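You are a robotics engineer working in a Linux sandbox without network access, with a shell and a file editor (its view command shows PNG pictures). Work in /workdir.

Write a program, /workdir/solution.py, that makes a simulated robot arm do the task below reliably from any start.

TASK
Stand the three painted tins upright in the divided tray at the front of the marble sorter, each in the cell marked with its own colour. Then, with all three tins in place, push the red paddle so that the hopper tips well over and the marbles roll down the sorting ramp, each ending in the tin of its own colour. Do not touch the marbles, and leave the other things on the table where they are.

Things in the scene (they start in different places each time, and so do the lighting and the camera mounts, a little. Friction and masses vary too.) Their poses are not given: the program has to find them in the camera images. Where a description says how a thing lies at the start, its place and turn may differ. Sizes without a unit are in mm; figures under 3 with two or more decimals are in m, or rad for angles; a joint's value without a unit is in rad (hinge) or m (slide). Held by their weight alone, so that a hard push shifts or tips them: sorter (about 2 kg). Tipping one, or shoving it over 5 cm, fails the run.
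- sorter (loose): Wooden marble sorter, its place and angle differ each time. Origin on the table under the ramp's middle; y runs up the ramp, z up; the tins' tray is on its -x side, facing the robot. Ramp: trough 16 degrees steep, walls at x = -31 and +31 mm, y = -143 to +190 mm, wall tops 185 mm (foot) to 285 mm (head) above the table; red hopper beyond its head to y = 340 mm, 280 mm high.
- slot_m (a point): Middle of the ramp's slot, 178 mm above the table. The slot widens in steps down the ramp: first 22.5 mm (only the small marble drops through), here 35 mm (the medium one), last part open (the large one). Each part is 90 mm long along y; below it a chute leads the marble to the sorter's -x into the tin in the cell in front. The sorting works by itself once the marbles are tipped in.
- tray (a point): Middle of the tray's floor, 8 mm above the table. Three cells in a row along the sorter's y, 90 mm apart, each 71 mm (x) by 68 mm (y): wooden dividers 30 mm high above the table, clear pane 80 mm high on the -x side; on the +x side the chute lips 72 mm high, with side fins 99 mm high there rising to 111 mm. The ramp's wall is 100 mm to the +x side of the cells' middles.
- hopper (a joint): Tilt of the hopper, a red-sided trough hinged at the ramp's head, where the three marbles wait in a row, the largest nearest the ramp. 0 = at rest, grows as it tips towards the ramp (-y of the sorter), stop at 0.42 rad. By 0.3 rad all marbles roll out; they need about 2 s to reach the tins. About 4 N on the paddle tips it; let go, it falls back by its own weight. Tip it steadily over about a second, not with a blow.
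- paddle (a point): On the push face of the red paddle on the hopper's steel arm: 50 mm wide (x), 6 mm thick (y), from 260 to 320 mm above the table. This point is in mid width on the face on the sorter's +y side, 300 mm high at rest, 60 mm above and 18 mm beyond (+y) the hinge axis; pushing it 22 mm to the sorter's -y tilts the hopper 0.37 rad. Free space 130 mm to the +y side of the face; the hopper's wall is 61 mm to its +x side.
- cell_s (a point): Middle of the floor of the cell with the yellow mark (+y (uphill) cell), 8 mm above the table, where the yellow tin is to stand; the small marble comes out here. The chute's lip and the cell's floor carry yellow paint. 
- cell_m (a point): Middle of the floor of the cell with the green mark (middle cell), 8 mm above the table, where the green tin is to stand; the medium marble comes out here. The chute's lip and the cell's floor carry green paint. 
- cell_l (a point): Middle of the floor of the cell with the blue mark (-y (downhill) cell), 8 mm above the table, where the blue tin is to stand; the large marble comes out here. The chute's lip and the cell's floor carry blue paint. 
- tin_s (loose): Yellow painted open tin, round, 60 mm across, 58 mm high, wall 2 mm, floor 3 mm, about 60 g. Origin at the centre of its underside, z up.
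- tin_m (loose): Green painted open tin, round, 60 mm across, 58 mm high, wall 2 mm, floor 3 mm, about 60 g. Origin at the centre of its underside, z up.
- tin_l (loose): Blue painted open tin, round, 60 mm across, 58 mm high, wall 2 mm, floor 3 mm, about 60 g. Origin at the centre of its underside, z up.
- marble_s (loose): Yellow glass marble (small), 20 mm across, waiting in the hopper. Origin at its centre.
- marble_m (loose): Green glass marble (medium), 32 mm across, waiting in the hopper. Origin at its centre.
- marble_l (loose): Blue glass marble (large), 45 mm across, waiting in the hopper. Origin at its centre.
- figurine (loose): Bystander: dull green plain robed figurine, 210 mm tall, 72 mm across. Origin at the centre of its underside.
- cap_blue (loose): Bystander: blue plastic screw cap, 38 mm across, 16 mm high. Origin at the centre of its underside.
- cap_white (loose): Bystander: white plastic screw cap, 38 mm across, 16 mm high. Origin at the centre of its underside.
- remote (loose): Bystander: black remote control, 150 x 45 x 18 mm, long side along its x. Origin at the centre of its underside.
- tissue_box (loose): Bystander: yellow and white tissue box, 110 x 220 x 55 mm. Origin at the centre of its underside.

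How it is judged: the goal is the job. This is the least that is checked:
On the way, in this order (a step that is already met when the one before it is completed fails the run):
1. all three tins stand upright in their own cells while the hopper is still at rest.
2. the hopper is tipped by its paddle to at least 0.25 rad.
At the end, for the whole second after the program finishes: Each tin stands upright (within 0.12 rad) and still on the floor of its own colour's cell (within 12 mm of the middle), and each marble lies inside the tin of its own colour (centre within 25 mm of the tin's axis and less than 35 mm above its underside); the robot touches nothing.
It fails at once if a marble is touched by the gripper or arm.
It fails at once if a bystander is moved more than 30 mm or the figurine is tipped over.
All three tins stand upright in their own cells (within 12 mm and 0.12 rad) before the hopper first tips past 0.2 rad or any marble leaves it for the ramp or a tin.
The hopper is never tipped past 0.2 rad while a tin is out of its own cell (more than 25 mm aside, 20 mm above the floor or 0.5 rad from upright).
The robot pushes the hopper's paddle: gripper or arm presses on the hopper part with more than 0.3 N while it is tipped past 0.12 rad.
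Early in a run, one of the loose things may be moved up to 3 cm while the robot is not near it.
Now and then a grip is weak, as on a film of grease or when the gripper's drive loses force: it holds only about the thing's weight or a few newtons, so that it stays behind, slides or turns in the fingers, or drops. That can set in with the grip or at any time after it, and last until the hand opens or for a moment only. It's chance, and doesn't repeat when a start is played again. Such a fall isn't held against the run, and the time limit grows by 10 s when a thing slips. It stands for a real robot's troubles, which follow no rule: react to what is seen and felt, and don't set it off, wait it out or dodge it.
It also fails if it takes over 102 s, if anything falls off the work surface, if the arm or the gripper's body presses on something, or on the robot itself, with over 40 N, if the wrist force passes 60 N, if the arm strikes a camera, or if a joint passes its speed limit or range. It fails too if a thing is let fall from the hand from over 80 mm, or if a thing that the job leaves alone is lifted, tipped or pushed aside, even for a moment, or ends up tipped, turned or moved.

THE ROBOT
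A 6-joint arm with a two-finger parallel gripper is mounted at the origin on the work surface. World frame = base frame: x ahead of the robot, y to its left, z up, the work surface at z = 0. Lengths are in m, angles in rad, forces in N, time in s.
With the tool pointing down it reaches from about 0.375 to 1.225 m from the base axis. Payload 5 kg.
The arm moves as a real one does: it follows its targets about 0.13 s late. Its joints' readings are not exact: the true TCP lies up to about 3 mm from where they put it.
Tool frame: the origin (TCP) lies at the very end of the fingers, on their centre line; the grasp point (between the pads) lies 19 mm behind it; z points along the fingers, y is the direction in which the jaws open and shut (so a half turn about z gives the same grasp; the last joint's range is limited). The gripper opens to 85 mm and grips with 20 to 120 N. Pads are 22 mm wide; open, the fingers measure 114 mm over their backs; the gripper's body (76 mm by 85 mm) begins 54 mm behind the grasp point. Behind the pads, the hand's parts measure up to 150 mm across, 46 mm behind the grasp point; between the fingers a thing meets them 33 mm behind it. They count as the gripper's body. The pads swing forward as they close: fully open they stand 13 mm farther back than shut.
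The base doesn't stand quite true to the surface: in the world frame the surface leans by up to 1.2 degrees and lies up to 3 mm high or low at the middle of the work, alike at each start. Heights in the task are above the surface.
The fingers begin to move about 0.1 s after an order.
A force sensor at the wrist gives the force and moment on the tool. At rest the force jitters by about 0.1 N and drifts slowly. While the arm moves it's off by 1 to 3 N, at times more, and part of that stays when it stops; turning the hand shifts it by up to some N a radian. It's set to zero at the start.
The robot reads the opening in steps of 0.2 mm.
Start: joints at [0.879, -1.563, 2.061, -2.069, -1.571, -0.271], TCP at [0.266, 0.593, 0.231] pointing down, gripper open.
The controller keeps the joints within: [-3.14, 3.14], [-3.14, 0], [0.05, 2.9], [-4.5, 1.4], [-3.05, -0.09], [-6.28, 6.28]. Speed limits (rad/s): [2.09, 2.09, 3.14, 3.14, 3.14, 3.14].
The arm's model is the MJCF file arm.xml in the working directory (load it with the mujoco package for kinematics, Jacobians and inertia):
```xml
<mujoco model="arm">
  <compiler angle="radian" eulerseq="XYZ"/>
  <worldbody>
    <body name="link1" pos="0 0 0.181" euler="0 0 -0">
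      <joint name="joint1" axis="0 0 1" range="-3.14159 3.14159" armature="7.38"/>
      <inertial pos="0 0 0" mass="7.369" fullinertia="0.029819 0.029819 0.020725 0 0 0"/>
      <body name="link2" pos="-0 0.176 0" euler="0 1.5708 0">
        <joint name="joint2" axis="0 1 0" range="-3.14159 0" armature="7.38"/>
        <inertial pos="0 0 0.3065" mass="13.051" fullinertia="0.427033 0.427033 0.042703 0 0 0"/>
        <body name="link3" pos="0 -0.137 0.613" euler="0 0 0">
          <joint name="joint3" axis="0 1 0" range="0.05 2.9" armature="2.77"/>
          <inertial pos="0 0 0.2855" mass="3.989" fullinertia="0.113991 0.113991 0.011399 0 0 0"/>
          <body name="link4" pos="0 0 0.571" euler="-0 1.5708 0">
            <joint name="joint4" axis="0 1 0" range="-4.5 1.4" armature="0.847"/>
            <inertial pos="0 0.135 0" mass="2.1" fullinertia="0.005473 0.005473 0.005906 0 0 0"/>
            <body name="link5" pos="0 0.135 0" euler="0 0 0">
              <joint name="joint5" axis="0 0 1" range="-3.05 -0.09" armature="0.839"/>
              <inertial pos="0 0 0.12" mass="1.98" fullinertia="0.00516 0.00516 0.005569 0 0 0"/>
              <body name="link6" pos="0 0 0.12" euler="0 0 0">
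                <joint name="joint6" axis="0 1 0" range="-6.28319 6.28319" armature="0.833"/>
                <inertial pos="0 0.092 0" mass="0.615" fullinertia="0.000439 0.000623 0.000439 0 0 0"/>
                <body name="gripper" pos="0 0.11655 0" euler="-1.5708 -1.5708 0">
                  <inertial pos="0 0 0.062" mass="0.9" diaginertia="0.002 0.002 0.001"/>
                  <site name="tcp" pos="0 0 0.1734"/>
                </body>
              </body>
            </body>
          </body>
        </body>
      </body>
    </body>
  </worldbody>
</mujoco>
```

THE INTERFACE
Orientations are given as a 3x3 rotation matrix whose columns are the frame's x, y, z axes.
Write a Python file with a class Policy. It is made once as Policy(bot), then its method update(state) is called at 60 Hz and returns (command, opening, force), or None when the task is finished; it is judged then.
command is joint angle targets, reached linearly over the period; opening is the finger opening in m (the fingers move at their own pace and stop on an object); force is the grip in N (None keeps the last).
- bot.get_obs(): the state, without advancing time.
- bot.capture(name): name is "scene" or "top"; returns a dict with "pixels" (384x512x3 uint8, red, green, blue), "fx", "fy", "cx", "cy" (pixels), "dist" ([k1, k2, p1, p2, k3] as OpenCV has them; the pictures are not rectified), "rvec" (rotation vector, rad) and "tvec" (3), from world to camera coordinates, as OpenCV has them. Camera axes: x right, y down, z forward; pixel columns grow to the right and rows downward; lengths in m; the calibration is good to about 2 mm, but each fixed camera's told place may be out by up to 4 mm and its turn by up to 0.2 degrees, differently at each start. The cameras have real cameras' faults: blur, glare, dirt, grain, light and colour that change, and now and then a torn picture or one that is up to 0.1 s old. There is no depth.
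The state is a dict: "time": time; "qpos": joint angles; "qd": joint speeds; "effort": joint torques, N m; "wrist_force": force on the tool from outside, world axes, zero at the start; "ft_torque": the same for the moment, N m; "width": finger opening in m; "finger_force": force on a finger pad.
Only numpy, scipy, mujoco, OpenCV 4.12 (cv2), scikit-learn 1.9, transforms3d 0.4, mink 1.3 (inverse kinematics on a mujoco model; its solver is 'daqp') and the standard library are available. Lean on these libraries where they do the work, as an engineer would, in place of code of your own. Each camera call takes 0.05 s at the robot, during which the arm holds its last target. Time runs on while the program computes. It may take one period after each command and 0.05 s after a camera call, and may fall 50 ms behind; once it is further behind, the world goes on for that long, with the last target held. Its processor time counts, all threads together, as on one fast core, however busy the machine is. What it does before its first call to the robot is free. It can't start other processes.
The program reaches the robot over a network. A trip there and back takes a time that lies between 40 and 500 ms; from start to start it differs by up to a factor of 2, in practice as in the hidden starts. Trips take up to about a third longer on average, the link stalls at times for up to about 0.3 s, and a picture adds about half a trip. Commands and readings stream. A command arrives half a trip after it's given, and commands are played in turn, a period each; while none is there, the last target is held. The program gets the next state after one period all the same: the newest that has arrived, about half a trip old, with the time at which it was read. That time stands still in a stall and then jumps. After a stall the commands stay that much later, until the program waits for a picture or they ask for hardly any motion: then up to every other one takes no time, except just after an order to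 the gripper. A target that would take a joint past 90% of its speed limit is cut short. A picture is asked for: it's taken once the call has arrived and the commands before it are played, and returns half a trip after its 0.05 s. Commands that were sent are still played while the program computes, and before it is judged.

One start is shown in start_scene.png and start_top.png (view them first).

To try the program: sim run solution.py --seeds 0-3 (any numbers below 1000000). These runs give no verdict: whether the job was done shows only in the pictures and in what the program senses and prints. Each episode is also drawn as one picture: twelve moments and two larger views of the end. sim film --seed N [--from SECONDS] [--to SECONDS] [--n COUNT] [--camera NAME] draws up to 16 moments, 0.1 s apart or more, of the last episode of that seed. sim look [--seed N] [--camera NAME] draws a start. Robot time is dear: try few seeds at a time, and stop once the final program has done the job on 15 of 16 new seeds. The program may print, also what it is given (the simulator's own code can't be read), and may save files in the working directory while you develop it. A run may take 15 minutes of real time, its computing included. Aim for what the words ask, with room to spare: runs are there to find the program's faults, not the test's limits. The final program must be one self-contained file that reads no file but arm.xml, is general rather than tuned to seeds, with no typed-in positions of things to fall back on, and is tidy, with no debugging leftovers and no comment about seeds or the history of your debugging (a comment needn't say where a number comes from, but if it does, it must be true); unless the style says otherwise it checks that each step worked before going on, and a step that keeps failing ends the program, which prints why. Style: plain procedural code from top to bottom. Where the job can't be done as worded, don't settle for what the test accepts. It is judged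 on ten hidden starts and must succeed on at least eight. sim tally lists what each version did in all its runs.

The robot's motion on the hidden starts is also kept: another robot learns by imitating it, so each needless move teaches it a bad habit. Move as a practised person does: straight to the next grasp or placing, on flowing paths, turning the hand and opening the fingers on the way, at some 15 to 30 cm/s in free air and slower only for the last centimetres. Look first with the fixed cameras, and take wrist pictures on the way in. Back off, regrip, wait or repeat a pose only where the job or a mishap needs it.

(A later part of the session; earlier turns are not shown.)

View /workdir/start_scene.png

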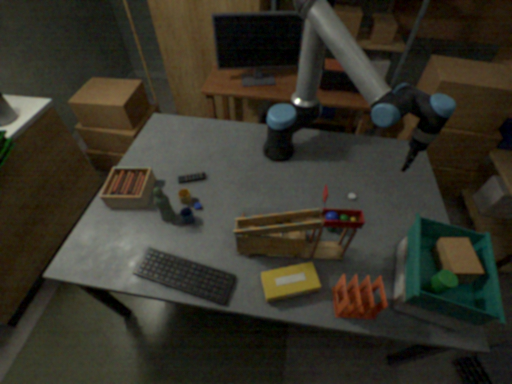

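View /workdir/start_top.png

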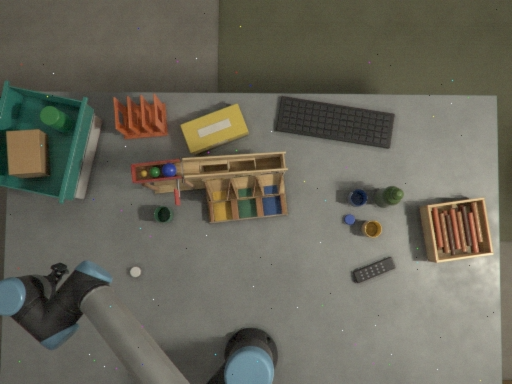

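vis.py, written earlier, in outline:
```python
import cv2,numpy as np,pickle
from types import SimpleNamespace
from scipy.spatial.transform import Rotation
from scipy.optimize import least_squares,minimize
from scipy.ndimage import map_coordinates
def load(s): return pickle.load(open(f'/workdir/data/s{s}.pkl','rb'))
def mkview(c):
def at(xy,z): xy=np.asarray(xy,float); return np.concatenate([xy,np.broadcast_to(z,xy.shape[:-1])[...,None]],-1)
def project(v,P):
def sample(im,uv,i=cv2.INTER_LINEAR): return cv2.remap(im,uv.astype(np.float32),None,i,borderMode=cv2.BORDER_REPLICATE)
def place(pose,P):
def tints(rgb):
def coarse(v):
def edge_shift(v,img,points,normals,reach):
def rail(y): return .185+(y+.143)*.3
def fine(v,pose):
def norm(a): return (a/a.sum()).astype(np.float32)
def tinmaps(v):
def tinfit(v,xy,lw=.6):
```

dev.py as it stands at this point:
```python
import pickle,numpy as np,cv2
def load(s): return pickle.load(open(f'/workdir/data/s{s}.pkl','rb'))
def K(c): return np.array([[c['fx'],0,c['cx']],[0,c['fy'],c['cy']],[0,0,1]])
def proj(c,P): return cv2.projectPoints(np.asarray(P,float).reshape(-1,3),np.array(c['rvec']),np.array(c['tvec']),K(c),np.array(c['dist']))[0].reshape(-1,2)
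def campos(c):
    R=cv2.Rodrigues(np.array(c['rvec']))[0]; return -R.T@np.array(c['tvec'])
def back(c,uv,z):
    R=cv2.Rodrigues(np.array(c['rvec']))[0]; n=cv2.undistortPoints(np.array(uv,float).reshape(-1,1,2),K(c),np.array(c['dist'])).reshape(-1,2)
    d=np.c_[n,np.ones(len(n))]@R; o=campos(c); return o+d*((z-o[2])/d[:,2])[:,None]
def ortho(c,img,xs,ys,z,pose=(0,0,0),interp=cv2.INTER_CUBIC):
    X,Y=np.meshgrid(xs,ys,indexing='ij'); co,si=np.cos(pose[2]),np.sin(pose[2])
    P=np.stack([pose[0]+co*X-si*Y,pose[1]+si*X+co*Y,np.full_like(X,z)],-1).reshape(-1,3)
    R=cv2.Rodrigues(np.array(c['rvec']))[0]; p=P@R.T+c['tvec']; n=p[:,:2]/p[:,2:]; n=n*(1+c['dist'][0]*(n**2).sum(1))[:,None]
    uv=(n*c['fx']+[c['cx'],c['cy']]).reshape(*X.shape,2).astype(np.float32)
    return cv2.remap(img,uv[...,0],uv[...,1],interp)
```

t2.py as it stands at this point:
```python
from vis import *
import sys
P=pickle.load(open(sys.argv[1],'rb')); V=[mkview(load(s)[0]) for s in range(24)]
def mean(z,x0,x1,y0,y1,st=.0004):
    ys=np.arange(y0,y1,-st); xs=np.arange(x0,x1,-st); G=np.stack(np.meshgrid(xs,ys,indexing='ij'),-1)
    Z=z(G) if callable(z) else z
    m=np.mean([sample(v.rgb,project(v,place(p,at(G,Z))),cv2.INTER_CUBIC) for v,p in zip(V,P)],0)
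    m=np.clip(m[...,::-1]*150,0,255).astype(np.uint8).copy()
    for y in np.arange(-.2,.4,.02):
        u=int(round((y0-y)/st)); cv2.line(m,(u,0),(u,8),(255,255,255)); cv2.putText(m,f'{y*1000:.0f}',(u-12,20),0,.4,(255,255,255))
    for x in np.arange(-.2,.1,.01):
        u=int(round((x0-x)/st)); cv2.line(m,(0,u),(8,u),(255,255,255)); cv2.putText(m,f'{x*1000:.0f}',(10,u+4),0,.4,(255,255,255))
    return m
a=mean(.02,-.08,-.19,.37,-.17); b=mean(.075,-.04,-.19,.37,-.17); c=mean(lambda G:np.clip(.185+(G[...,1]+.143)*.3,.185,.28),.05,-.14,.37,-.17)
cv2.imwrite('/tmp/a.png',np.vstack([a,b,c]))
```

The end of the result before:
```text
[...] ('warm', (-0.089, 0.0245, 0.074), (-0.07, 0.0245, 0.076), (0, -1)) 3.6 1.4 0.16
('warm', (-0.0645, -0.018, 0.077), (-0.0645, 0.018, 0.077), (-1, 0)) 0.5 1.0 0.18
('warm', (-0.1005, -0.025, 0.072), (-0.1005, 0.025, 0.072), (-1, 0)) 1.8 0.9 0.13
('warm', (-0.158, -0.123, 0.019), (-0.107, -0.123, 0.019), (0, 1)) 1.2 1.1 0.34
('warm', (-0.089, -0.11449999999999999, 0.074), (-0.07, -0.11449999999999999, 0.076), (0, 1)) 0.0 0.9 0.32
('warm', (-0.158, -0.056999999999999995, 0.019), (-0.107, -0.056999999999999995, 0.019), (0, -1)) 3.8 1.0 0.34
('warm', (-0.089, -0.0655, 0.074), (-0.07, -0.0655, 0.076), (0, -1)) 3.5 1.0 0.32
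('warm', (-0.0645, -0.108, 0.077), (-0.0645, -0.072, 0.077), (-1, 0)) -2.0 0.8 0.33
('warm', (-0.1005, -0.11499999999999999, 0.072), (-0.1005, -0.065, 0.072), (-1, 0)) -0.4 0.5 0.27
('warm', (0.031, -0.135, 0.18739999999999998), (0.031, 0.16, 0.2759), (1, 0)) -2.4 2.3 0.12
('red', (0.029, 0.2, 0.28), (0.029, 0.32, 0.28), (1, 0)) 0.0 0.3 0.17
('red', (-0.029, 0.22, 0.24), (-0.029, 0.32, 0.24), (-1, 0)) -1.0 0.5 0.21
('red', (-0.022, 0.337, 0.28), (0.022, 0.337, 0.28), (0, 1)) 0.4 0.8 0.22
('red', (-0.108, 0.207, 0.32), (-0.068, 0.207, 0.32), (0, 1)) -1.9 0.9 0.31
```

```bash
cd /workdir; (for s in $(seq 24 199); do f=$(sim look --seed $s --camera top | awk '{print $2}'); mv $f looks/top_$s.png; done) > /dev/null 2>&1
cat > t4.py <<'E'
from vis import *
P=pickle.load(open('data/P0.pk','rb')); V=[mkview(load(s)[0]) for s in range(24)]
P=[np.r_[place(p,[.0007,-.0032,0])[:2],p[2]] for p in P]
# channel weights, middle, half-vector along, normal
WARM=(1,0,-1); RED=(1,-2,1); LUM=(1/3,1/3,1/3); RG=(1,-1,0)
E=[]
for y,ch in ((0,RG),(-.09,WARM)):
    for s in (-1,1):
        E+=[[ch,np.array([-.132,y+s*.033,.019]),(.025,0,0),(0,-s,0)],[ch,np.array([-.08,y+s*.0245,.075]),(.009,0,0),(0,-s,0)]]
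    E+=[[ch,np.array([-.0645,y,.077]),(0,.018,0),(-1,0,0)],[ch,np.array([-.1005,y,.072]),(0,.025,0),(-1,0,0)],[ch,np.array([-.165,y,.02]),(0,.025,0),(1,0,0)]]
for y in (-.1,0,.1):
    E+=[[LUM,np.array([.026,y,rail(y)]),(0,.03,.009),(-1,0,0)],[LUM,np.array([-.025,y,rail(y)]),(0,.03,.009),(1,0,0)],[WARM,np.array([.031,y,rail(y)]),(0,.03,.009),(1,0,0)]]
E+=[[RED,np.array([.029,.26,.28]),(0,.05,0),(1,0,0)],[RED,np.array([-.029,.27,.24]),(0,.04,0),(-1,0,0)],[RED,np.array([0,.337,.28]),(.02,0,0),(0,1,0)],
 [RED,np.array([-.088,.207,.32]),(.018,0,0),(0,1,0)],[RED,np.array([-.113,.204,.29]),(0,.002,0),(-1,0,0)],[RED,np.array([-.063,.204,.29]),(0,.002,0),(1,0,0)],
 [(0,1,-1),np.array([-.132,.123,.019]),(.025,0,0),(0,1,0)],[(0,1,-1),np.array([-.132,.057,.019]),(.025,0,0),(0,-1,0)],[WARM,np.array([-.132,.135,.03]),(.025,0,0),(0,1,0)]]
st=np.arange(-.007,.00701,.00025)
def meas(v,p):
    M=np.array([e[1] for e in E]);H=np.array([e[2] for e in E]);N=np.array([e[3] for e in E]);C=np.array([e[0] for e in E])
    pts=M[:,None,None]+np.linspace(-1,1,12)[:,None,None]*H[:,None,None]+st[:,None]*N[:,None,None]
    pr=sample(v.rgb,project(v,place(p,pts)).reshape(-1,len(st),2),cv2.INTER_CUBIC).reshape(len(E),12,len(st),3).mean(1)
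    pr=(pr*C[:,None]).sum(2); f=pr[:,:-16]-pr[:,16:]
    return st[8:-8][f.argmax(1)],f.max(1),np.c_[N[:,:2],M[:,0]*N[:,1]-M[:,1]*N[:,0]]
w=np.ones(len(E))
for it in range(5):
    R=[];G=[]
    for i,v in enumerate(V):
        d,g,A=meas(v,P[i]); x=least_squares(lambda x:(A@x-d)*1000*w,np.zeros(3),loss='cauchy',f_scale=1,x_scale=.001).x
        if it: P[i]=np.r_[place(P[i],[x[0],x[1],0])[:2],P[i][2]+x[2]]
        R.append(d-A@x*(it>0)); G.append(g)
    R=np.array(R); m=np.median(R,0); sd=np.sqrt(np.mean(np.minimum((R-m)**2,9e-6),0))*1000; w=.5/np.maximum(sd,.4)
    for e,k in zip(E,m): e[1]=e[1]+k*np.array(e[3])
for e,s,g in zip(E,sd,np.median(G,0)): print(np.round(e[0],1),(e[1]*1000).round(1),e[3],s.round(2),g.round(2))
pickle.dump(P,open('data/P1.pk','wb'))
E
OMP_NUM_THREADS=1 python t4.py; ls looks | wc -l
```

```text
[ 1 -1  0] [-132.   -32.4   19. ] (0, 1, 0) 0.48 0.14
[ 1 -1  0] [-80.  -23.9  75. ] (0, 1, 0) 0.84 0.12
[ 1 -1  0] [-132.    32.7   19. ] (0, -1, 0) 0.5 0.16
[ 1 -1  0] [-80.   23.6  75. ] (0, -1, 0) 0.58 0.15
[ 1 -1  0] [-65.6   0.   77. ] (-1, 0, 0) 0.35 0.15
[ 1 -1  0] [-103.2    0.    72. ] (-1, 0, 0) 0.86 0.09
[ 1 -1  0] [-162.6    0.    20. ] (1, 0, 0) 0.45 0.1
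[ 1  0 -1] [-132.  -121.6   19. ] (0, 1, 0) 0.63 0.25
[ 1  0 -1] [ -80.  -113.8   75. ] (0, 1, 0) 0.59 0.25
[ 1  0 -1] [-132.   -57.3   19. ] (0, -1, 0) 0.49 0.32
[ 1  0 -1] [-80.  -66.9  75. ] (0, -1, 0) 0.52 0.35
[ 1  0 -1] [-65.4 -90.   77. ] (-1, 0, 0) 0.51 0.33
[ 1  0 -1] [-103.5  -90.    72. ] (-1, 0, 0) 0.76 0.21
[ 1  0 -1] [-163.  -90.   20.] (1, 0, 0) 0.56 0.21
[0.3 0.3 0.3] [  24.9 -100.   197.9] (-1, 0, 0) 1.26 0.57
[0.3 0.3 0.3] [ -23.5 -100.   197.9] (1, 0, 0) 0.4 0.63
[ 1  0 -1] [  33.1 -100.   197.9] (1, 0, 0) 1.12 0.17
[0.3 0.3 0.3] [ 24.9   0.  227.9] (-1, 0, 0) 1.06 0.5
[0.3 0.3 0.3] [-22.1   0.  227.9] (1, 0, 0) 1.67 0.55
[ 1  0 -1] [ 32.7   0.  227.9] (1, 0, 0) 1.26 0.16
[0.3 0.3 0.3] [ 24.5 100.  257.9] (-1, 0, 0) 1.26 0.47
[0.3 0.3 0.3] [-24.1 100.  257.9] (1, 0, 0) 0.72 0.37
[ 1  0 -1] [ 32.6 100.  257.9] (1, 0, 0) 1.42 0.16
[ 1 -2  1] [ 30.4 260.  280. ] (1, 0, 0) 0.39 0.17
[ 1 -2  1] [-27.2 270.  240. ] (-1, 0, 0) 0.26 0.2
[ 1 -2  1] [  0.  337.7 280. ] (0, 1, 0) 0.68 0.21
[ 1 -2  1] [-88.  205.9 320. ] (0, 1, 0) 0.62 0.32
[ 1 -2  1] [-114.2  204.   290. ] (-1, 0, 0) 0.92 0.29
[ 1 -2  1] [-63.7 204.  290. ] (1, 0, 0) 0.72 0.28
[ 0  1 -1] [-132.   121.2   19. ] (0, 1, 0) 0.54 0.12
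[ 0  1 -1] [-132.    57.6   19. ] (0, -1, 0) 1.14 0.05
[ 1  0 -1] [-132.   137.6   30. ] (0, 1, 0) 0.96 0.12
224
```

```bash
cd /workdir; cat > solution.py <<'E'
"""Stand three tins in the marble sorter's tray, then tip its hopper by the paddle.

All places are in the table frame (z = 0 on the surface) as the top camera sees it; the arm is
registered to that frame by the blue cap on its wrist. A hand pose is (x, y, z, yaw, lean, roll):
at yaw 0 the jaws shut along y, and lean tips the wrist back towards -x.
"""
from types import SimpleNamespace

import cv2
import mink
import mujoco
import numpy as np
from scipy.interpolate import BSpline
from scipy.ndimage import maximum_filter
from scipy.optimize import least_squares
from scipy.spatial import cKDTree
from scipy.spatial.transform import Rotation

cv2.setNumThreads(1)

# ---------------------------------------------------------------- dimensions

DT = 1 / 60
UP = np.array([0.0, 0.0, 1.0])

# The table in the robot's base frame, measured by touching it.
TABLE_TURN = Rotation.from_rotvec([-0.01456, 0.01432, 0]).as_matrix()
TABLE_ORIGIN = np.array([0, 0, 0.0052])

TIN_RADIUS, TIN_HEIGHT = 0.030, 0.058
HUES = {"yellow": 66, "green": 175, "blue": -105, "figurine": 122, "wood": 55, "red": 10}
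CELLS = {"yellow": (-0.133, 0.09), "green": (-0.133, 0.0), "blue": (-0.133, -0.09)}
FLOOR, DIVIDER = 0.008, 0.030
PADDLE = np.array([-0.089, 0.207, 0.305])   # where the finger meets the push face
PADDLE_STROKE = 0.0235                      # tips the hopper about 0.36 rad

# Parts of the sorter: x range, y range, bottom, top at the -y end, top at the +y end.
RAMP = ((-0.034, 0.034), (-0.150, 0.190), 0.0, 0.185, 0.287)
HOPPER = ((-0.032, 0.032), (0.190, 0.340), 0.225, 0.285, 0.285)
PADDLE_PLATE = ((-0.115, -0.062), (0.198, 0.208), 0.258, 0.320, 0.320)
PADDLE_ARM = ((-0.090, -0.030), (0.190, 0.202), 0.235, 0.275, 0.275)
STAND = ((-0.055, 0.055), (0.140, 0.340), 0.0, 0.010, 0.010)
LEGS = ((-0.040, 0.040), (0.140, 0.320), 0.0, 0.230, 0.230)
CHUTES = ((-0.097, -0.034), (-0.143, 0.140), 0.0, 0.105, 0.105)
PANE = ((-0.173, -0.169), (-0.143, 0.140), 0.0, 0.080, 0.080)
TRAY = ((-0.169, -0.097), (-0.143, 0.140), 0.0, DIVIDER, DIVIDER)
TALL_PARTS = (RAMP, HOPPER, PADDLE_PLATE, PADDLE_ARM, LEGS)
LOW_PARTS = (STAND, CHUTES, PANE, TRAY)

# Colour edges of the sorter: middle and half length (mm), the direction in which the colour mix
# falls off, and that mix of red, green and blue.
R_G, R_B, G_B, RED = (1, -1, 0), (1, 0, -1), (0, 1, -1), (1, -2, 1)
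SORTER_EDGES = (
    ((-132, 121.2, 19), (25, 0, 0), (0, 1, 0), G_B),        # yellow cell
    ((-132, -32.4, 19), (25, 0, 0), (0, 1, 0), R_G),        # green cell
    ((-132, 32.7, 19), (25, 0, 0), (0, -1, 0), R_G),
    ((-162.6, 0, 20), (0, 25, 0), (1, 0, 0), R_G),
    ((-80, -23.9, 75), (9, 0, 0), (0, 1, 0), R_G),          # green lip
    ((-80, 23.6, 75), (9, 0, 0), (0, -1, 0), R_G),
    ((-65.6, 0, 77), (0, 18, 0), (-1, 0, 0), R_G),
    ((-132, -121.6, 19), (25, 0, 0), (0, 1, 0), R_B),       # blue cell
    ((-132, -57.3, 19), (25, 0, 0), (0, -1, 0), R_B),
    ((-163, -90, 20), (0, 25, 0), (1, 0, 0), R_B),
    ((-80, -113.8, 75), (9, 0, 0), (0, 1, 0), R_B),         # blue lip
    ((-80, -66.9, 75), (9, 0, 0), (0, -1, 0), R_B),
    ((-65.4, -90, 77), (0, 18, 0), (-1, 0, 0), R_B),
    ((-23.5, -100, 198), (0, 30, 9), (1, 0, 0), (1, 1, 1)),  # ramp wall
    ((-24.1, 100, 258), (0, 30, 9), (1, 0, 0), (1, 1, 1)),
    ((30.4, 260, 280), (0, 50, 0), (1, 0, 0), RED),         # hopper
    ((-27.2, 270, 240), (0, 40, 0), (-1, 0, 0), RED),
    ((0, 337.7, 280), (20, 0, 0), (0, 1, 0), RED),
    ((-88, 205.9, 320), (18, 0, 0), (0, 1, 0), RED),        # paddle
)

# Rings of the wrist's blue cap: distance behind the TCP, radius, slant.
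CAP_RINGS = ((0.332, 0.0432, 0.0), (0.3208, 0.047, -0.0192))

GRIP_HEIGHT = 0.027                 # TCP above the underside of a gripped tin
GRIP_DEPTH = 0.022                  # middle of the pads' hold, behind the TCP
GRIP_FORCE = 20
OPEN, RELEASE = 0.085, 0.070        # RELEASE keeps the fingers off the neighbouring tins
SPEED, ACCELERATION = 0.28, 0.7
TURN_RADIUS = 0.2                   # metres of path that count as one radian of turn
MARGIN = 0.022                      # room wanted around the robot
TRIES = 4

# The patch of table that is searched, as a grid of (x, y).
STEP = 0.004
GRID = np.stack(np.meshgrid(np.arange(0.16, 0.85, STEP), np.arange(-0.66, 0.60, STEP),
                            indexing="ij"), -1)
OPPONENT = np.array([[1 / 3, 1 / 3, 1 / 3], [1, -1, 0], [0.5, 0.5, -1]], np.float32)


class Failure(Exception):
    """The job cannot go on; the message says why."""


# ---------------------------------------------------------------- geometry

def at(xy, z):
    """Points (x, y) given the height z."""
    xy = np.asarray(xy, float)
    return np.concatenate([xy, np.broadcast_to(z, xy.shape[:-1])[..., None]], -1)


def turned(vectors, angle):
    return np.asarray(vectors, float) @ Rotation.from_rotvec(angle * UP).as_matrix().T


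def on_sorter(sorter, points):
    """Table coordinates of points given in the frame of the sorter at (x, y, yaw)."""
    return turned(points, sorter[2]) + at(sorter[:2], 0)


def circle(count):
    angles = np.linspace(0, 2 * np.pi, count, endpoint=False)
    return np.c_[np.cos(angles), np.sin(angles)]


def cylinder(xy, radius, height):
    levels = np.linspace(0, height, int(height / 0.01) + 2)
    return np.concatenate([at(xy + radius * circle(20), z) for z in levels])


def block(part, spacing=0.01):
    """A lattice of points that fills one part of the sorter."""
    xs, ys, bottom, near, far = part
    sides = [np.linspace(a, b, int((b - a) / spacing) + 2) for a, b in (xs, ys, (bottom, far))]
    x, y, z = (c.ravel() for c in np.meshgrid(*sides))
    return np.c_[x, y, np.minimum(z, np.interp(y, ys, (near, far)))]


def hand_axes(poses):
    angles = np.asarray(poses)[..., 3:] * [1, -1, 1] + [0, 0, np.pi]
    return Rotation.from_euler("ZYX", angles).as_matrix()


def moved(pose, by):
    return np.r_[pose[:3] + by, pose[3:]]


def wrist_joints(poses):
    """Joints 6, 5 and 4, the elbow and the elbow's angle for hand poses (sizes as in arm.xml)."""
    tool = hand_axes(poses)[:, :, 2]
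    sixth = poses[:, :3] - 0.28995 * tool
    reach = np.maximum(np.linalg.norm(sixth[:, :2], axis=1), 0.175)
    pan = np.arctan2(sixth[:, 1], sixth[:, 0]) - np.arcsin(0.174 / reach)
    left = at(np.c_[-np.sin(pan), np.cos(pan)], 0)
    ahead = np.cross(tool, left)
    fifth = sixth - 0.12 * ahead / np.linalg.norm(ahead, axis=1, keepdims=True)
    fourth = fifth - 0.135 * left
    span = fourth - 0.039 * left - 0.181 * UP
    length = np.linalg.norm(span, axis=1, keepdims=True)
    along = (length ** 2 + 0.571 ** 2 - 0.613 ** 2) / (2 * length)
    rise = np.sqrt(np.maximum(0.571 ** 2 - along ** 2, 0))
    elbow = fourth + (rise * np.cross(span, left) - along * span) / length
    bend = np.arccos(np.clip((length[:, 0] ** 2 - 0.613 ** 2 - 0.571 ** 2) / 0.7, -1, 1))
    return sixth, fifth, fourth, elbow, bend


def robot_spheres(poses, opening, with_tin=False):
    """Centres (pose, sphere, xyz) and radii of spheres that cover the hand and forearm."""
    hand = [(0, 0, -z, 0.047) for z in np.arange(0.115, 0.32, 0.033)]
    for side in (-1, 1):
        pad, knuckle = side * (opening / 2 + 0.004), side * (0.025 + 0.35 * opening)
        hand += [(0, pad, -0.016, 0.012), (0, pad, -0.034, 0.012), (0, pad * 1.1, -0.055, 0.017),
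                 (0, knuckle, -0.08, 0.02), (0, knuckle * 0.9, -0.105, 0.02),
                 (0.015, side * 0.018, -0.093, 0.025), (-0.015, side * 0.018, -0.093, 0.025)]
    hand = np.array(hand)
    axes = hand_axes(poses)
    centres = [poses[:, None, :3] + hand[:, :3] @ axes.transpose(0, 2, 1)]
    radii = [hand[:, 3]]
    sixth, fifth, fourth, elbow, _ = wrist_joints(poses)
    for a, b, shares, radius in ((sixth, fifth, np.linspace(0.3, 1.15, 4), 0.05),
                                 (fifth, fourth, np.linspace(0.3, 1.15, 4), 0.055),
                                 (fourth, elbow, np.linspace(0.08, 1, 12), 0.055)):
        centres.append(a[:, None] + shares[:, None] * (b - a)[:, None])
        radii.append(np.full(len(shares), radius))
    if with_tin:
        ring = at(0.023 * circle(12), 0.007 - GRIP_HEIGHT)
        middle = poses[:, :3] - GRIP_DEPTH * axes[:, :, 2] * [1, 1, 0]
        centres.append(middle[:, None] + ring)
        radii.append(np.full(len(ring), 0.008))
    return np.concatenate(centres, 1), np.concatenate(radii)


# ---------------------------------------------------------------- pictures

def project(view, points):
    local = (points - view.eye) @ view.turn.T
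    flat = local[..., :2] / local[..., 2:]
    return flat * (1 + view.k1 * (flat ** 2).sum(-1, keepdims=True)) * view.focal + view.centre


def sample(view, image, points, mode=cv2.INTER_LINEAR):
    """The image's values at a two-dimensional array of points in space."""
    pixels = project(view, points).astype(np.float32)
    return cv2.remap(image, pixels, None, mode, borderMode=cv2.BORDER_REPLICATE)


def make_view(shot, pose):
    """A picture in the table frame, scaled so that the table is grey 1, with the arm masked."""
    turn = cv2.Rodrigues(np.asarray(shot["rvec"], float))[0]
    view = SimpleNamespace(
        turn=turn @ TABLE_TURN, eye=TABLE_TURN.T @ (-turn.T @ shot["tvec"] - TABLE_ORIGIN),
        focal=np.array([shot["fx"], shot["fy"]]), centre=np.array([shot["cx"], shot["cy"]]),
        k1=shot["dist"][0])
    rgb = shot["pixels"].astype(np.float32)
    view.rgb = rgb / np.median(sample(view, rgb, at(GRID[::4, ::4], 0)), (0, 1))
    view.opponent = view.rgb @ OPPONENT.T
    view.clear = np.ones(rgb.shape[:2], np.float32)
    centres, radii = robot_spheres(pose[None], OPEN)
    sizes = (radii + 0.005) * view.focal[0] / ((centres[0] - view.eye) @ view.turn[2])
    for pixel, size in zip(project(view, centres[0]), sizes):
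        cv2.circle(view.clear, np.int32(pixel.round()).tolist(), int(size + 1), 0, -1)
    return view


def mask_out(view, mask, points):
    cv2.fillConvexPoly(mask, cv2.convexHull(np.int32(project(view, points).round())), 0)


def paint(opponent, name):
    """How strongly colours lean to the named hue; negative where they lean elsewhere."""
    c, s = np.cos(np.radians(HUES[name])), np.sin(np.radians(HUES[name]))
    a, b = opponent[..., 1], opponent[..., 2]
    return a * c + b * s - 0.7 * np.abs(b * c - a * s)


def tint(view, name):
    """Image of the named paint's saturation."""
    smooth = cv2.blur(view.opponent, (3, 3))
    return paint(smooth, name) / (smooth[..., 0] + 0.15)


def find_edges(view, points, normals, mixes, reach):
    """For each row of points, the offset along its normal at which its colour mix falls fastest,
    and whether that edge is in sight."""
    offsets = np.arange(-reach - 0.002, reach + 0.0021, 0.00025)
    probes = points[:, :, None] + offsets[:, None] * normals[:, None, None]
    colours = sample(view, view.rgb, probes.reshape(-1, len(offsets), 3), cv2.INTER_CUBIC)
    profiles = (colours.reshape(probes.shape).mean(1) * mixes[:, None]).sum(2)
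    fall = profiles[:, :-16] - profiles[:, 16:]
    best = fall.argmax(1)
    return offsets[8:-8][best], (fall.max(1) > 0.02) & (best > 0) & (best < fall.shape[1] - 1)


def fit_shift(slopes, offsets):
    """Robust solution of slopes @ shift = offsets, and which rows agree with it."""
    fit = least_squares(lambda x: slopes @ x - offsets * 1000, np.zeros(slopes.shape[1]),
                        jac=lambda x: slopes.copy(), loss="cauchy", x_scale="jac")
    return fit.x / 1000, np.abs(fit.fun) < 1.5


def search_sorter(view):
    """Rough (x, y, yaw) of the sorter, from its painted cells, wooden dividers and red hopper."""
    marks = []
    for name, z, full, xs, ys in (("blue", 0.02, 0.25, (-0.15, -0.115), (-0.11, -0.07)),
                                  ("green", 0.02, 0.12, (-0.15, -0.115), (-0.02, 0.02)),
                                  ("wood", 0.03, 0.2, (-0.15, -0.115), (-0.045, 0.045, 0.09)),
                                  ("red", 0.28, 0.2, (-0.027, 0.027), (0.22, 0.27, 0.32))):
        image = np.clip(sample(view, tint(view, name), at(GRID, z)) / full, 0, 1)
        marks.append((np.pad(image, 100), [(x, y, 0) for x in xs for y in ys]))
    rows, columns = GRID.shape[:2]
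    best, sorter = 0, np.zeros(3)
    for yaw in np.arange(-0.6, 0.61, 0.03):
        score = sum(image[i:i + rows, j:j + columns] for image, spots in marks
                    for i, j, _ in np.int32((turned(spots, yaw) / STEP).round()) + 100)
        if score.max() > best:
            best, sorter = score.max(), np.r_[GRID.reshape(-1, 2)[score.argmax()], yaw]
    return sorter


def fit_sorter(view, sorter):
    """The sorter's pose refined on its edges, or None if too few of them agree."""
    middles, halves, normals, mixes = (np.array(c, float) for c in zip(*SORTER_EDGES))
    points = (middles[:, None] + np.linspace(-1, 1, 10)[:, None] * halves[:, None]) / 1000
    slopes = np.c_[normals[:, :2], np.cross(middles / 1000, normals)[:, 2]]
    for reach in (0.009, 0.005, 0.004):
        placed = on_sorter(sorter, points)
        offsets, seen = find_edges(view, placed, turned(normals, sorter[2]), mixes, reach)
        seen &= sample(view, view.clear, placed).min(1) > 0.5
        if seen.sum() < 8:
            return None
        shift, agree = fit_shift(slopes[seen], offsets[seen])
        sorter = np.r_[on_sorter(sorter, at(shift[:2], 0))[:2], sorter[2] + shift[2]]
    held = np.abs(normals[seen][agree, :2]).sum(0)
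    return sorter if held.min() >= 3 and agree.sum() >= 8 else None


def fit_wrist_cap(view, pose):
    """How far (x, y) the wrist's cap is seen from where the joints put it, or None."""
    tool = hand_axes(pose)[:, 2]
    sixth, fifth = wrist_joints(pose[None])[:2]
    ahead = (sixth - fifth)[0] / 0.12
    around = circle(72)
    spokes = around @ [np.cross(ahead, tool), ahead]
    cap = np.concatenate([pose[:3] - np.outer(back + slant * around[:, 1], tool) + radius * spokes
                          for back, radius, slant in CAP_RINGS])
    normals = at(circle(40), 0)
    rays = (cap - view.eye) / (view.eye[2] - cap[:, 2:])
    outline = cap[(rays @ normals.T).argmax(0), None]
    total = np.zeros(2)
    for reach in (0.014, 0.004):
        offsets, seen = find_edges(view, outline + at(total, 0), normals,
                                   np.tile([-1, 0, 1], (len(normals), 1)), reach)
        if seen.sum() < 24:
            return None
        shift, agree = fit_shift(normals[seen, :2], offsets[seen])
        total += shift
    return total if agree.sum() >= 20 else None


def find_figurine(view, free):
    """(x, y) of the figurine's foot, or None if it is out of sight."""
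    olive = np.clip(tint(view, "figurine") / 0.15, 0, 1) * free
    score = sum(sample(view, cv2.blur(olive, (size, size)), at(GRID[::1, ::1], z))
                for z, size in ((0.0, 15), (0.06, 15), (0.13, 13), (0.19, 9)))
    foot = GRID.reshape(-1, 2)[score.argmax()]
    in_sight = sample(view, view.clear, cylinder(foot, 0.04, 0.21)[None]).mean() > 0.9
    return foot if score.max() > 1 and in_sight else None


def search_tins(view, free):
    """Rough places of upright tins by colour: round rims of the right size, filled with paint."""
    plane = at(GRID, TIN_HEIGHT)
    image = sample(view, cv2.GaussianBlur(view.opponent, (0, 0), 0.6), plane)
    valid = sample(view, free, plane)
    x, y = np.mgrid[-12:13, -12:13] * STEP
    radius, angle = np.hypot(x, y), np.arctan2(y, x)
    rim = np.exp(-((radius - 0.029) / 0.003) ** 2)
    rim /= rim.sum()
    gx, gy = cv2.Sobel(image, -1, 0, 1), cv2.Sobel(image, -1, 1, 0)
    xx, yy, xy = (np.einsum("ijk,ijk->ij", a, b) for a, b in ((gx, gx), (gy, gy), (gx, gy)))
    weight = valid / (xx + yy + np.median((xx + yy)[::4, ::4]))
    roundness = (cv2.filter2D((xx - yy) * weight, -1, rim * np.cos(2 * angle))
                 + cv2.filter2D(2 * xy * weight, -1, rim * np.sin(2 * angle)))
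    roundness /= np.maximum(cv2.filter2D(valid, -1, rim), 0.65)
    peaks = (roundness == maximum_filter(roundness, 5)) & (roundness > 0.5)
    found, best = {}, dict.fromkeys(CELLS, 0.25)
    for i, j in np.argwhere(peaks[12:-12, 12:-12]):
        patch, usable = image[i:i + 25, j:j + 25], valid[i:i + 25, j:j + 25] > 0.9
        core, wall, outside = (patch[usable & (radius >= a) & (radius < b)]
                               for a, b in ((0, 0.016), (0.021, 0.027), (0.038, 0.048)))
        if min(len(core), len(wall), len(outside)) < 15:
            continue
        table = np.median(outside / outside[:, :1].clip(0.05), 0)
        core, wall = (p - p[:, :1] * table for p in (core, wall))
        for name in CELLS:
            inner, outer = paint(core.mean(0), name), paint(wall.mean(0), name)
            filled = np.median(paint(wall, name)) > 0.4 * inner - 0.01
            strength = max(inner + outer, 0) / (0.15 if name == "yellow" else 0.02)
            score = filled * roundness[i + 12, j + 12] * strength / (1 + strength)
            if score > best[name]:
                best[name], found[name] = score, GRID[i + 12, j + 12]
    return found


def fit_tin(view, free, xy):
    """A tin's (x, y), refined by fitting its wall, rim and floor in flat colours to the pixels."""
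    u, v = np.int32(project(view, at(xy, 0.03)).round())
    pixels = np.mgrid[u - 13:u + 14, v - 13:v + 14].reshape(2, -1).T
    pixels = np.clip(pixels, 0, np.array(free.shape[::-1]) - 1)
    pixels = pixels[(np.linalg.norm(pixels - (u, v), axis=1) < 13) & (free[*pixels.T[::-1]] > 0)]
    flat = (pixels - view.centre) / view.focal
    rays = at(flat / (1 + view.k1 * (flat ** 2).sum(1, keepdims=True)), 1) @ view.turn
    top, middle, bottom = (view.eye[:2] + rays[:, :2] / rays[:, 2:] * (z - view.eye[2]) - xy
                           for z in (TIN_HEIGHT, TIN_HEIGHT / 2, 0))
    colours = view.opponent[*pixels.T[::-1]] * [0.5, 1, 1]
    bearings = middle / np.linalg.norm(middle, axis=1, keepdims=True).clip(1e-6)
    sectors = np.maximum(1 - np.arccos(np.clip(bearings @ circle(10).T, -1, 1)) * 5 / np.pi, 0)

    def misfit(shift):
        def disc(level, radius):
            distance = np.linalg.norm(level - shift / 1000, axis=1, keepdims=True)
            return 0.5 - 0.5 * np.tanh((distance - radius) / 0.0024)

        rim, mouth = disc(top, TIN_RADIUS), disc(top, 0.028)
        body = np.maximum.reduce([rim, disc(middle, TIN_RADIUS), disc(bottom, TIN_RADIUS)])
        floor = np.minimum(mouth, disc(bottom, 0.028))
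        parts = np.c_[(1 - body) * sectors, body - rim, rim - mouth, mouth - floor,
                      floor * at(middle / TIN_RADIUS, 1)]
        normal = parts.T @ parts + 0.01 * np.eye(parts.shape[1])
        return (colours - parts @ np.linalg.solve(normal, parts.T @ colours)).ravel()

    return xy + least_squares(misfit, np.zeros(2), xtol=1e-3, ftol=1e-4, max_nfev=12).x / 1000


def find_clutter(view, free, tins):
    """Points on boxes and crates of wood or card, all taken to be 10 cm high."""
    ground = GRID[::2, ::2]
    warm = sample(view, tint(view, "wood") * free, at(ground, 0.09)) > 0.15
    spots = ground[cv2.morphologyEx(np.uint8(warm), cv2.MORPH_OPEN, np.ones((2, 2))) > 0]
    for xy in tins.values():
        spots = spots[np.linalg.norm(spots - xy, axis=1) > 0.052]
    return np.concatenate([at(spots, z) for z in (0.04, 0.07, 0.10)])


def survey(world, view):
    """Update what the picture shows of the sorter, the figurine and the tins on the table."""
    sorter = None if world.sorter is None else fit_sorter(view, world.sorter)
    if sorter is None:
        sorter = fit_sorter(view, search_sorter(view))
    if sorter is not None:
        world.sorter = sorter
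    world.seen = set()
    if world.sorter is None:
        return
    free = view.clear.copy()
    for part in TALL_PARTS + LOW_PARTS:
        mask_out(view, free, on_sorter(world.sorter, block(part, 1)))
    figurine = find_figurine(view, free)
    if figurine is not None:
        world.figurine = figurine
    if world.figurine is not None:
        mask_out(view, free, cylinder(world.figurine, 0.025, 0.21))
    for name, xy in search_tins(view, free).items():
        if name not in world.placed:
            world.tins[name] = fit_tin(view, free, xy)
            world.seen.add(name)
    if world.clutter is None and len(world.tins) == len(CELLS):
        world.clutter = find_clutter(view, cv2.erode(free, np.ones((5, 5))), world.tins)
E
cat > tp.py <<'E'
import sys,time,pickle,os,numpy as np,cv2,solution as S
from types import SimpleNamespace
from dev import load
START=np.array([.266,.593,.231,1.15,0,0])
def shot(s):
    if os.path.exists(f'data/s{s}.pkl'): return load(s)[0]
    c=dict(load(3)[0]); c['pixels']=cv2.imread(f'looks/top_{s}.png')[...,::-1]; return c
def world(): return SimpleNamespace(sorter=None,figurine=None,tins={},placed=set(),clutter=None)
def draw(v,w,im):
    im=np.clip(im[...,::-1]*(130/np.median(im[150:300,100:400])),0,255).astype(np.uint8).copy()
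    im=cv2.resize(im,None,fx=2,fy=2,interpolation=cv2.INTER_CUBIC); P=lambda p:np.int32((S.project(v,p)*2+.5).round())
    for n,xy in w.tins.items(): cv2.polylines(im,[P(S.at(xy+.04*S.circle(20),.058))],1,dict(yellow=(0,255,255),green=(0,255,0),blue=(255,100,0))[n])
    if w.figurine is not None: cv2.polylines(im,[P(S.at(w.figurine+.036*S.circle(20),0))],1,(255,0,255))
    if w.clutter is not None:
        for p in P(w.clutter[w.clutter[:,2]>.09]): cv2.circle(im,tuple(p),0,(0,0,255))
    if w.sorter is not None:
        for c in S.CELLS.values(): cv2.polylines(im,[P(S.on_sorter(w.sorter,S.at(c+.03*S.circle(20),.02)))],1,(255,255,255))
    return im
if __name__=='__main__':
    T=[];W={};ts=[]
    for s in range(200):
        c=shot(s); t=time.process_time(); v=S.make_view(c,START); w=world(); S.survey(w,v); ts.append(time.process_time()-t); W[s]=w
        left=sum(xy[1]>0 for xy in w.tins.values())
        bad=w.sorter is None or w.figurine is None or len(w.tins)<3 or left!=1 or not(-.53<w.figurine[1]<-.37 and .5<w.figurine[0]<.66)
        if bad:
            print(s,w.sorter,w.figurine,{k:v.round(3) for k,v in w.tins.items()}); im=draw(v,w,c['pixels'])[260:600,200:880]; cv2.putText(im,str(s),(3,20),0,.7,(255,255,255)); T.append(im)
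    print(np.mean(ts)); pickle.dump(W,open('data/W.pk','wb'))
    T=T[:15]
    while len(T)%3 or not T: T.append(np.zeros((340,680,3),np.uint8))
    cv2.imwrite('/tmp/a.png',np.vstack([np.hstack(T[i:i+3]) for i in range(0,len(T),3)]))
E
OMP_NUM_THREADS=1 python tp.py
```

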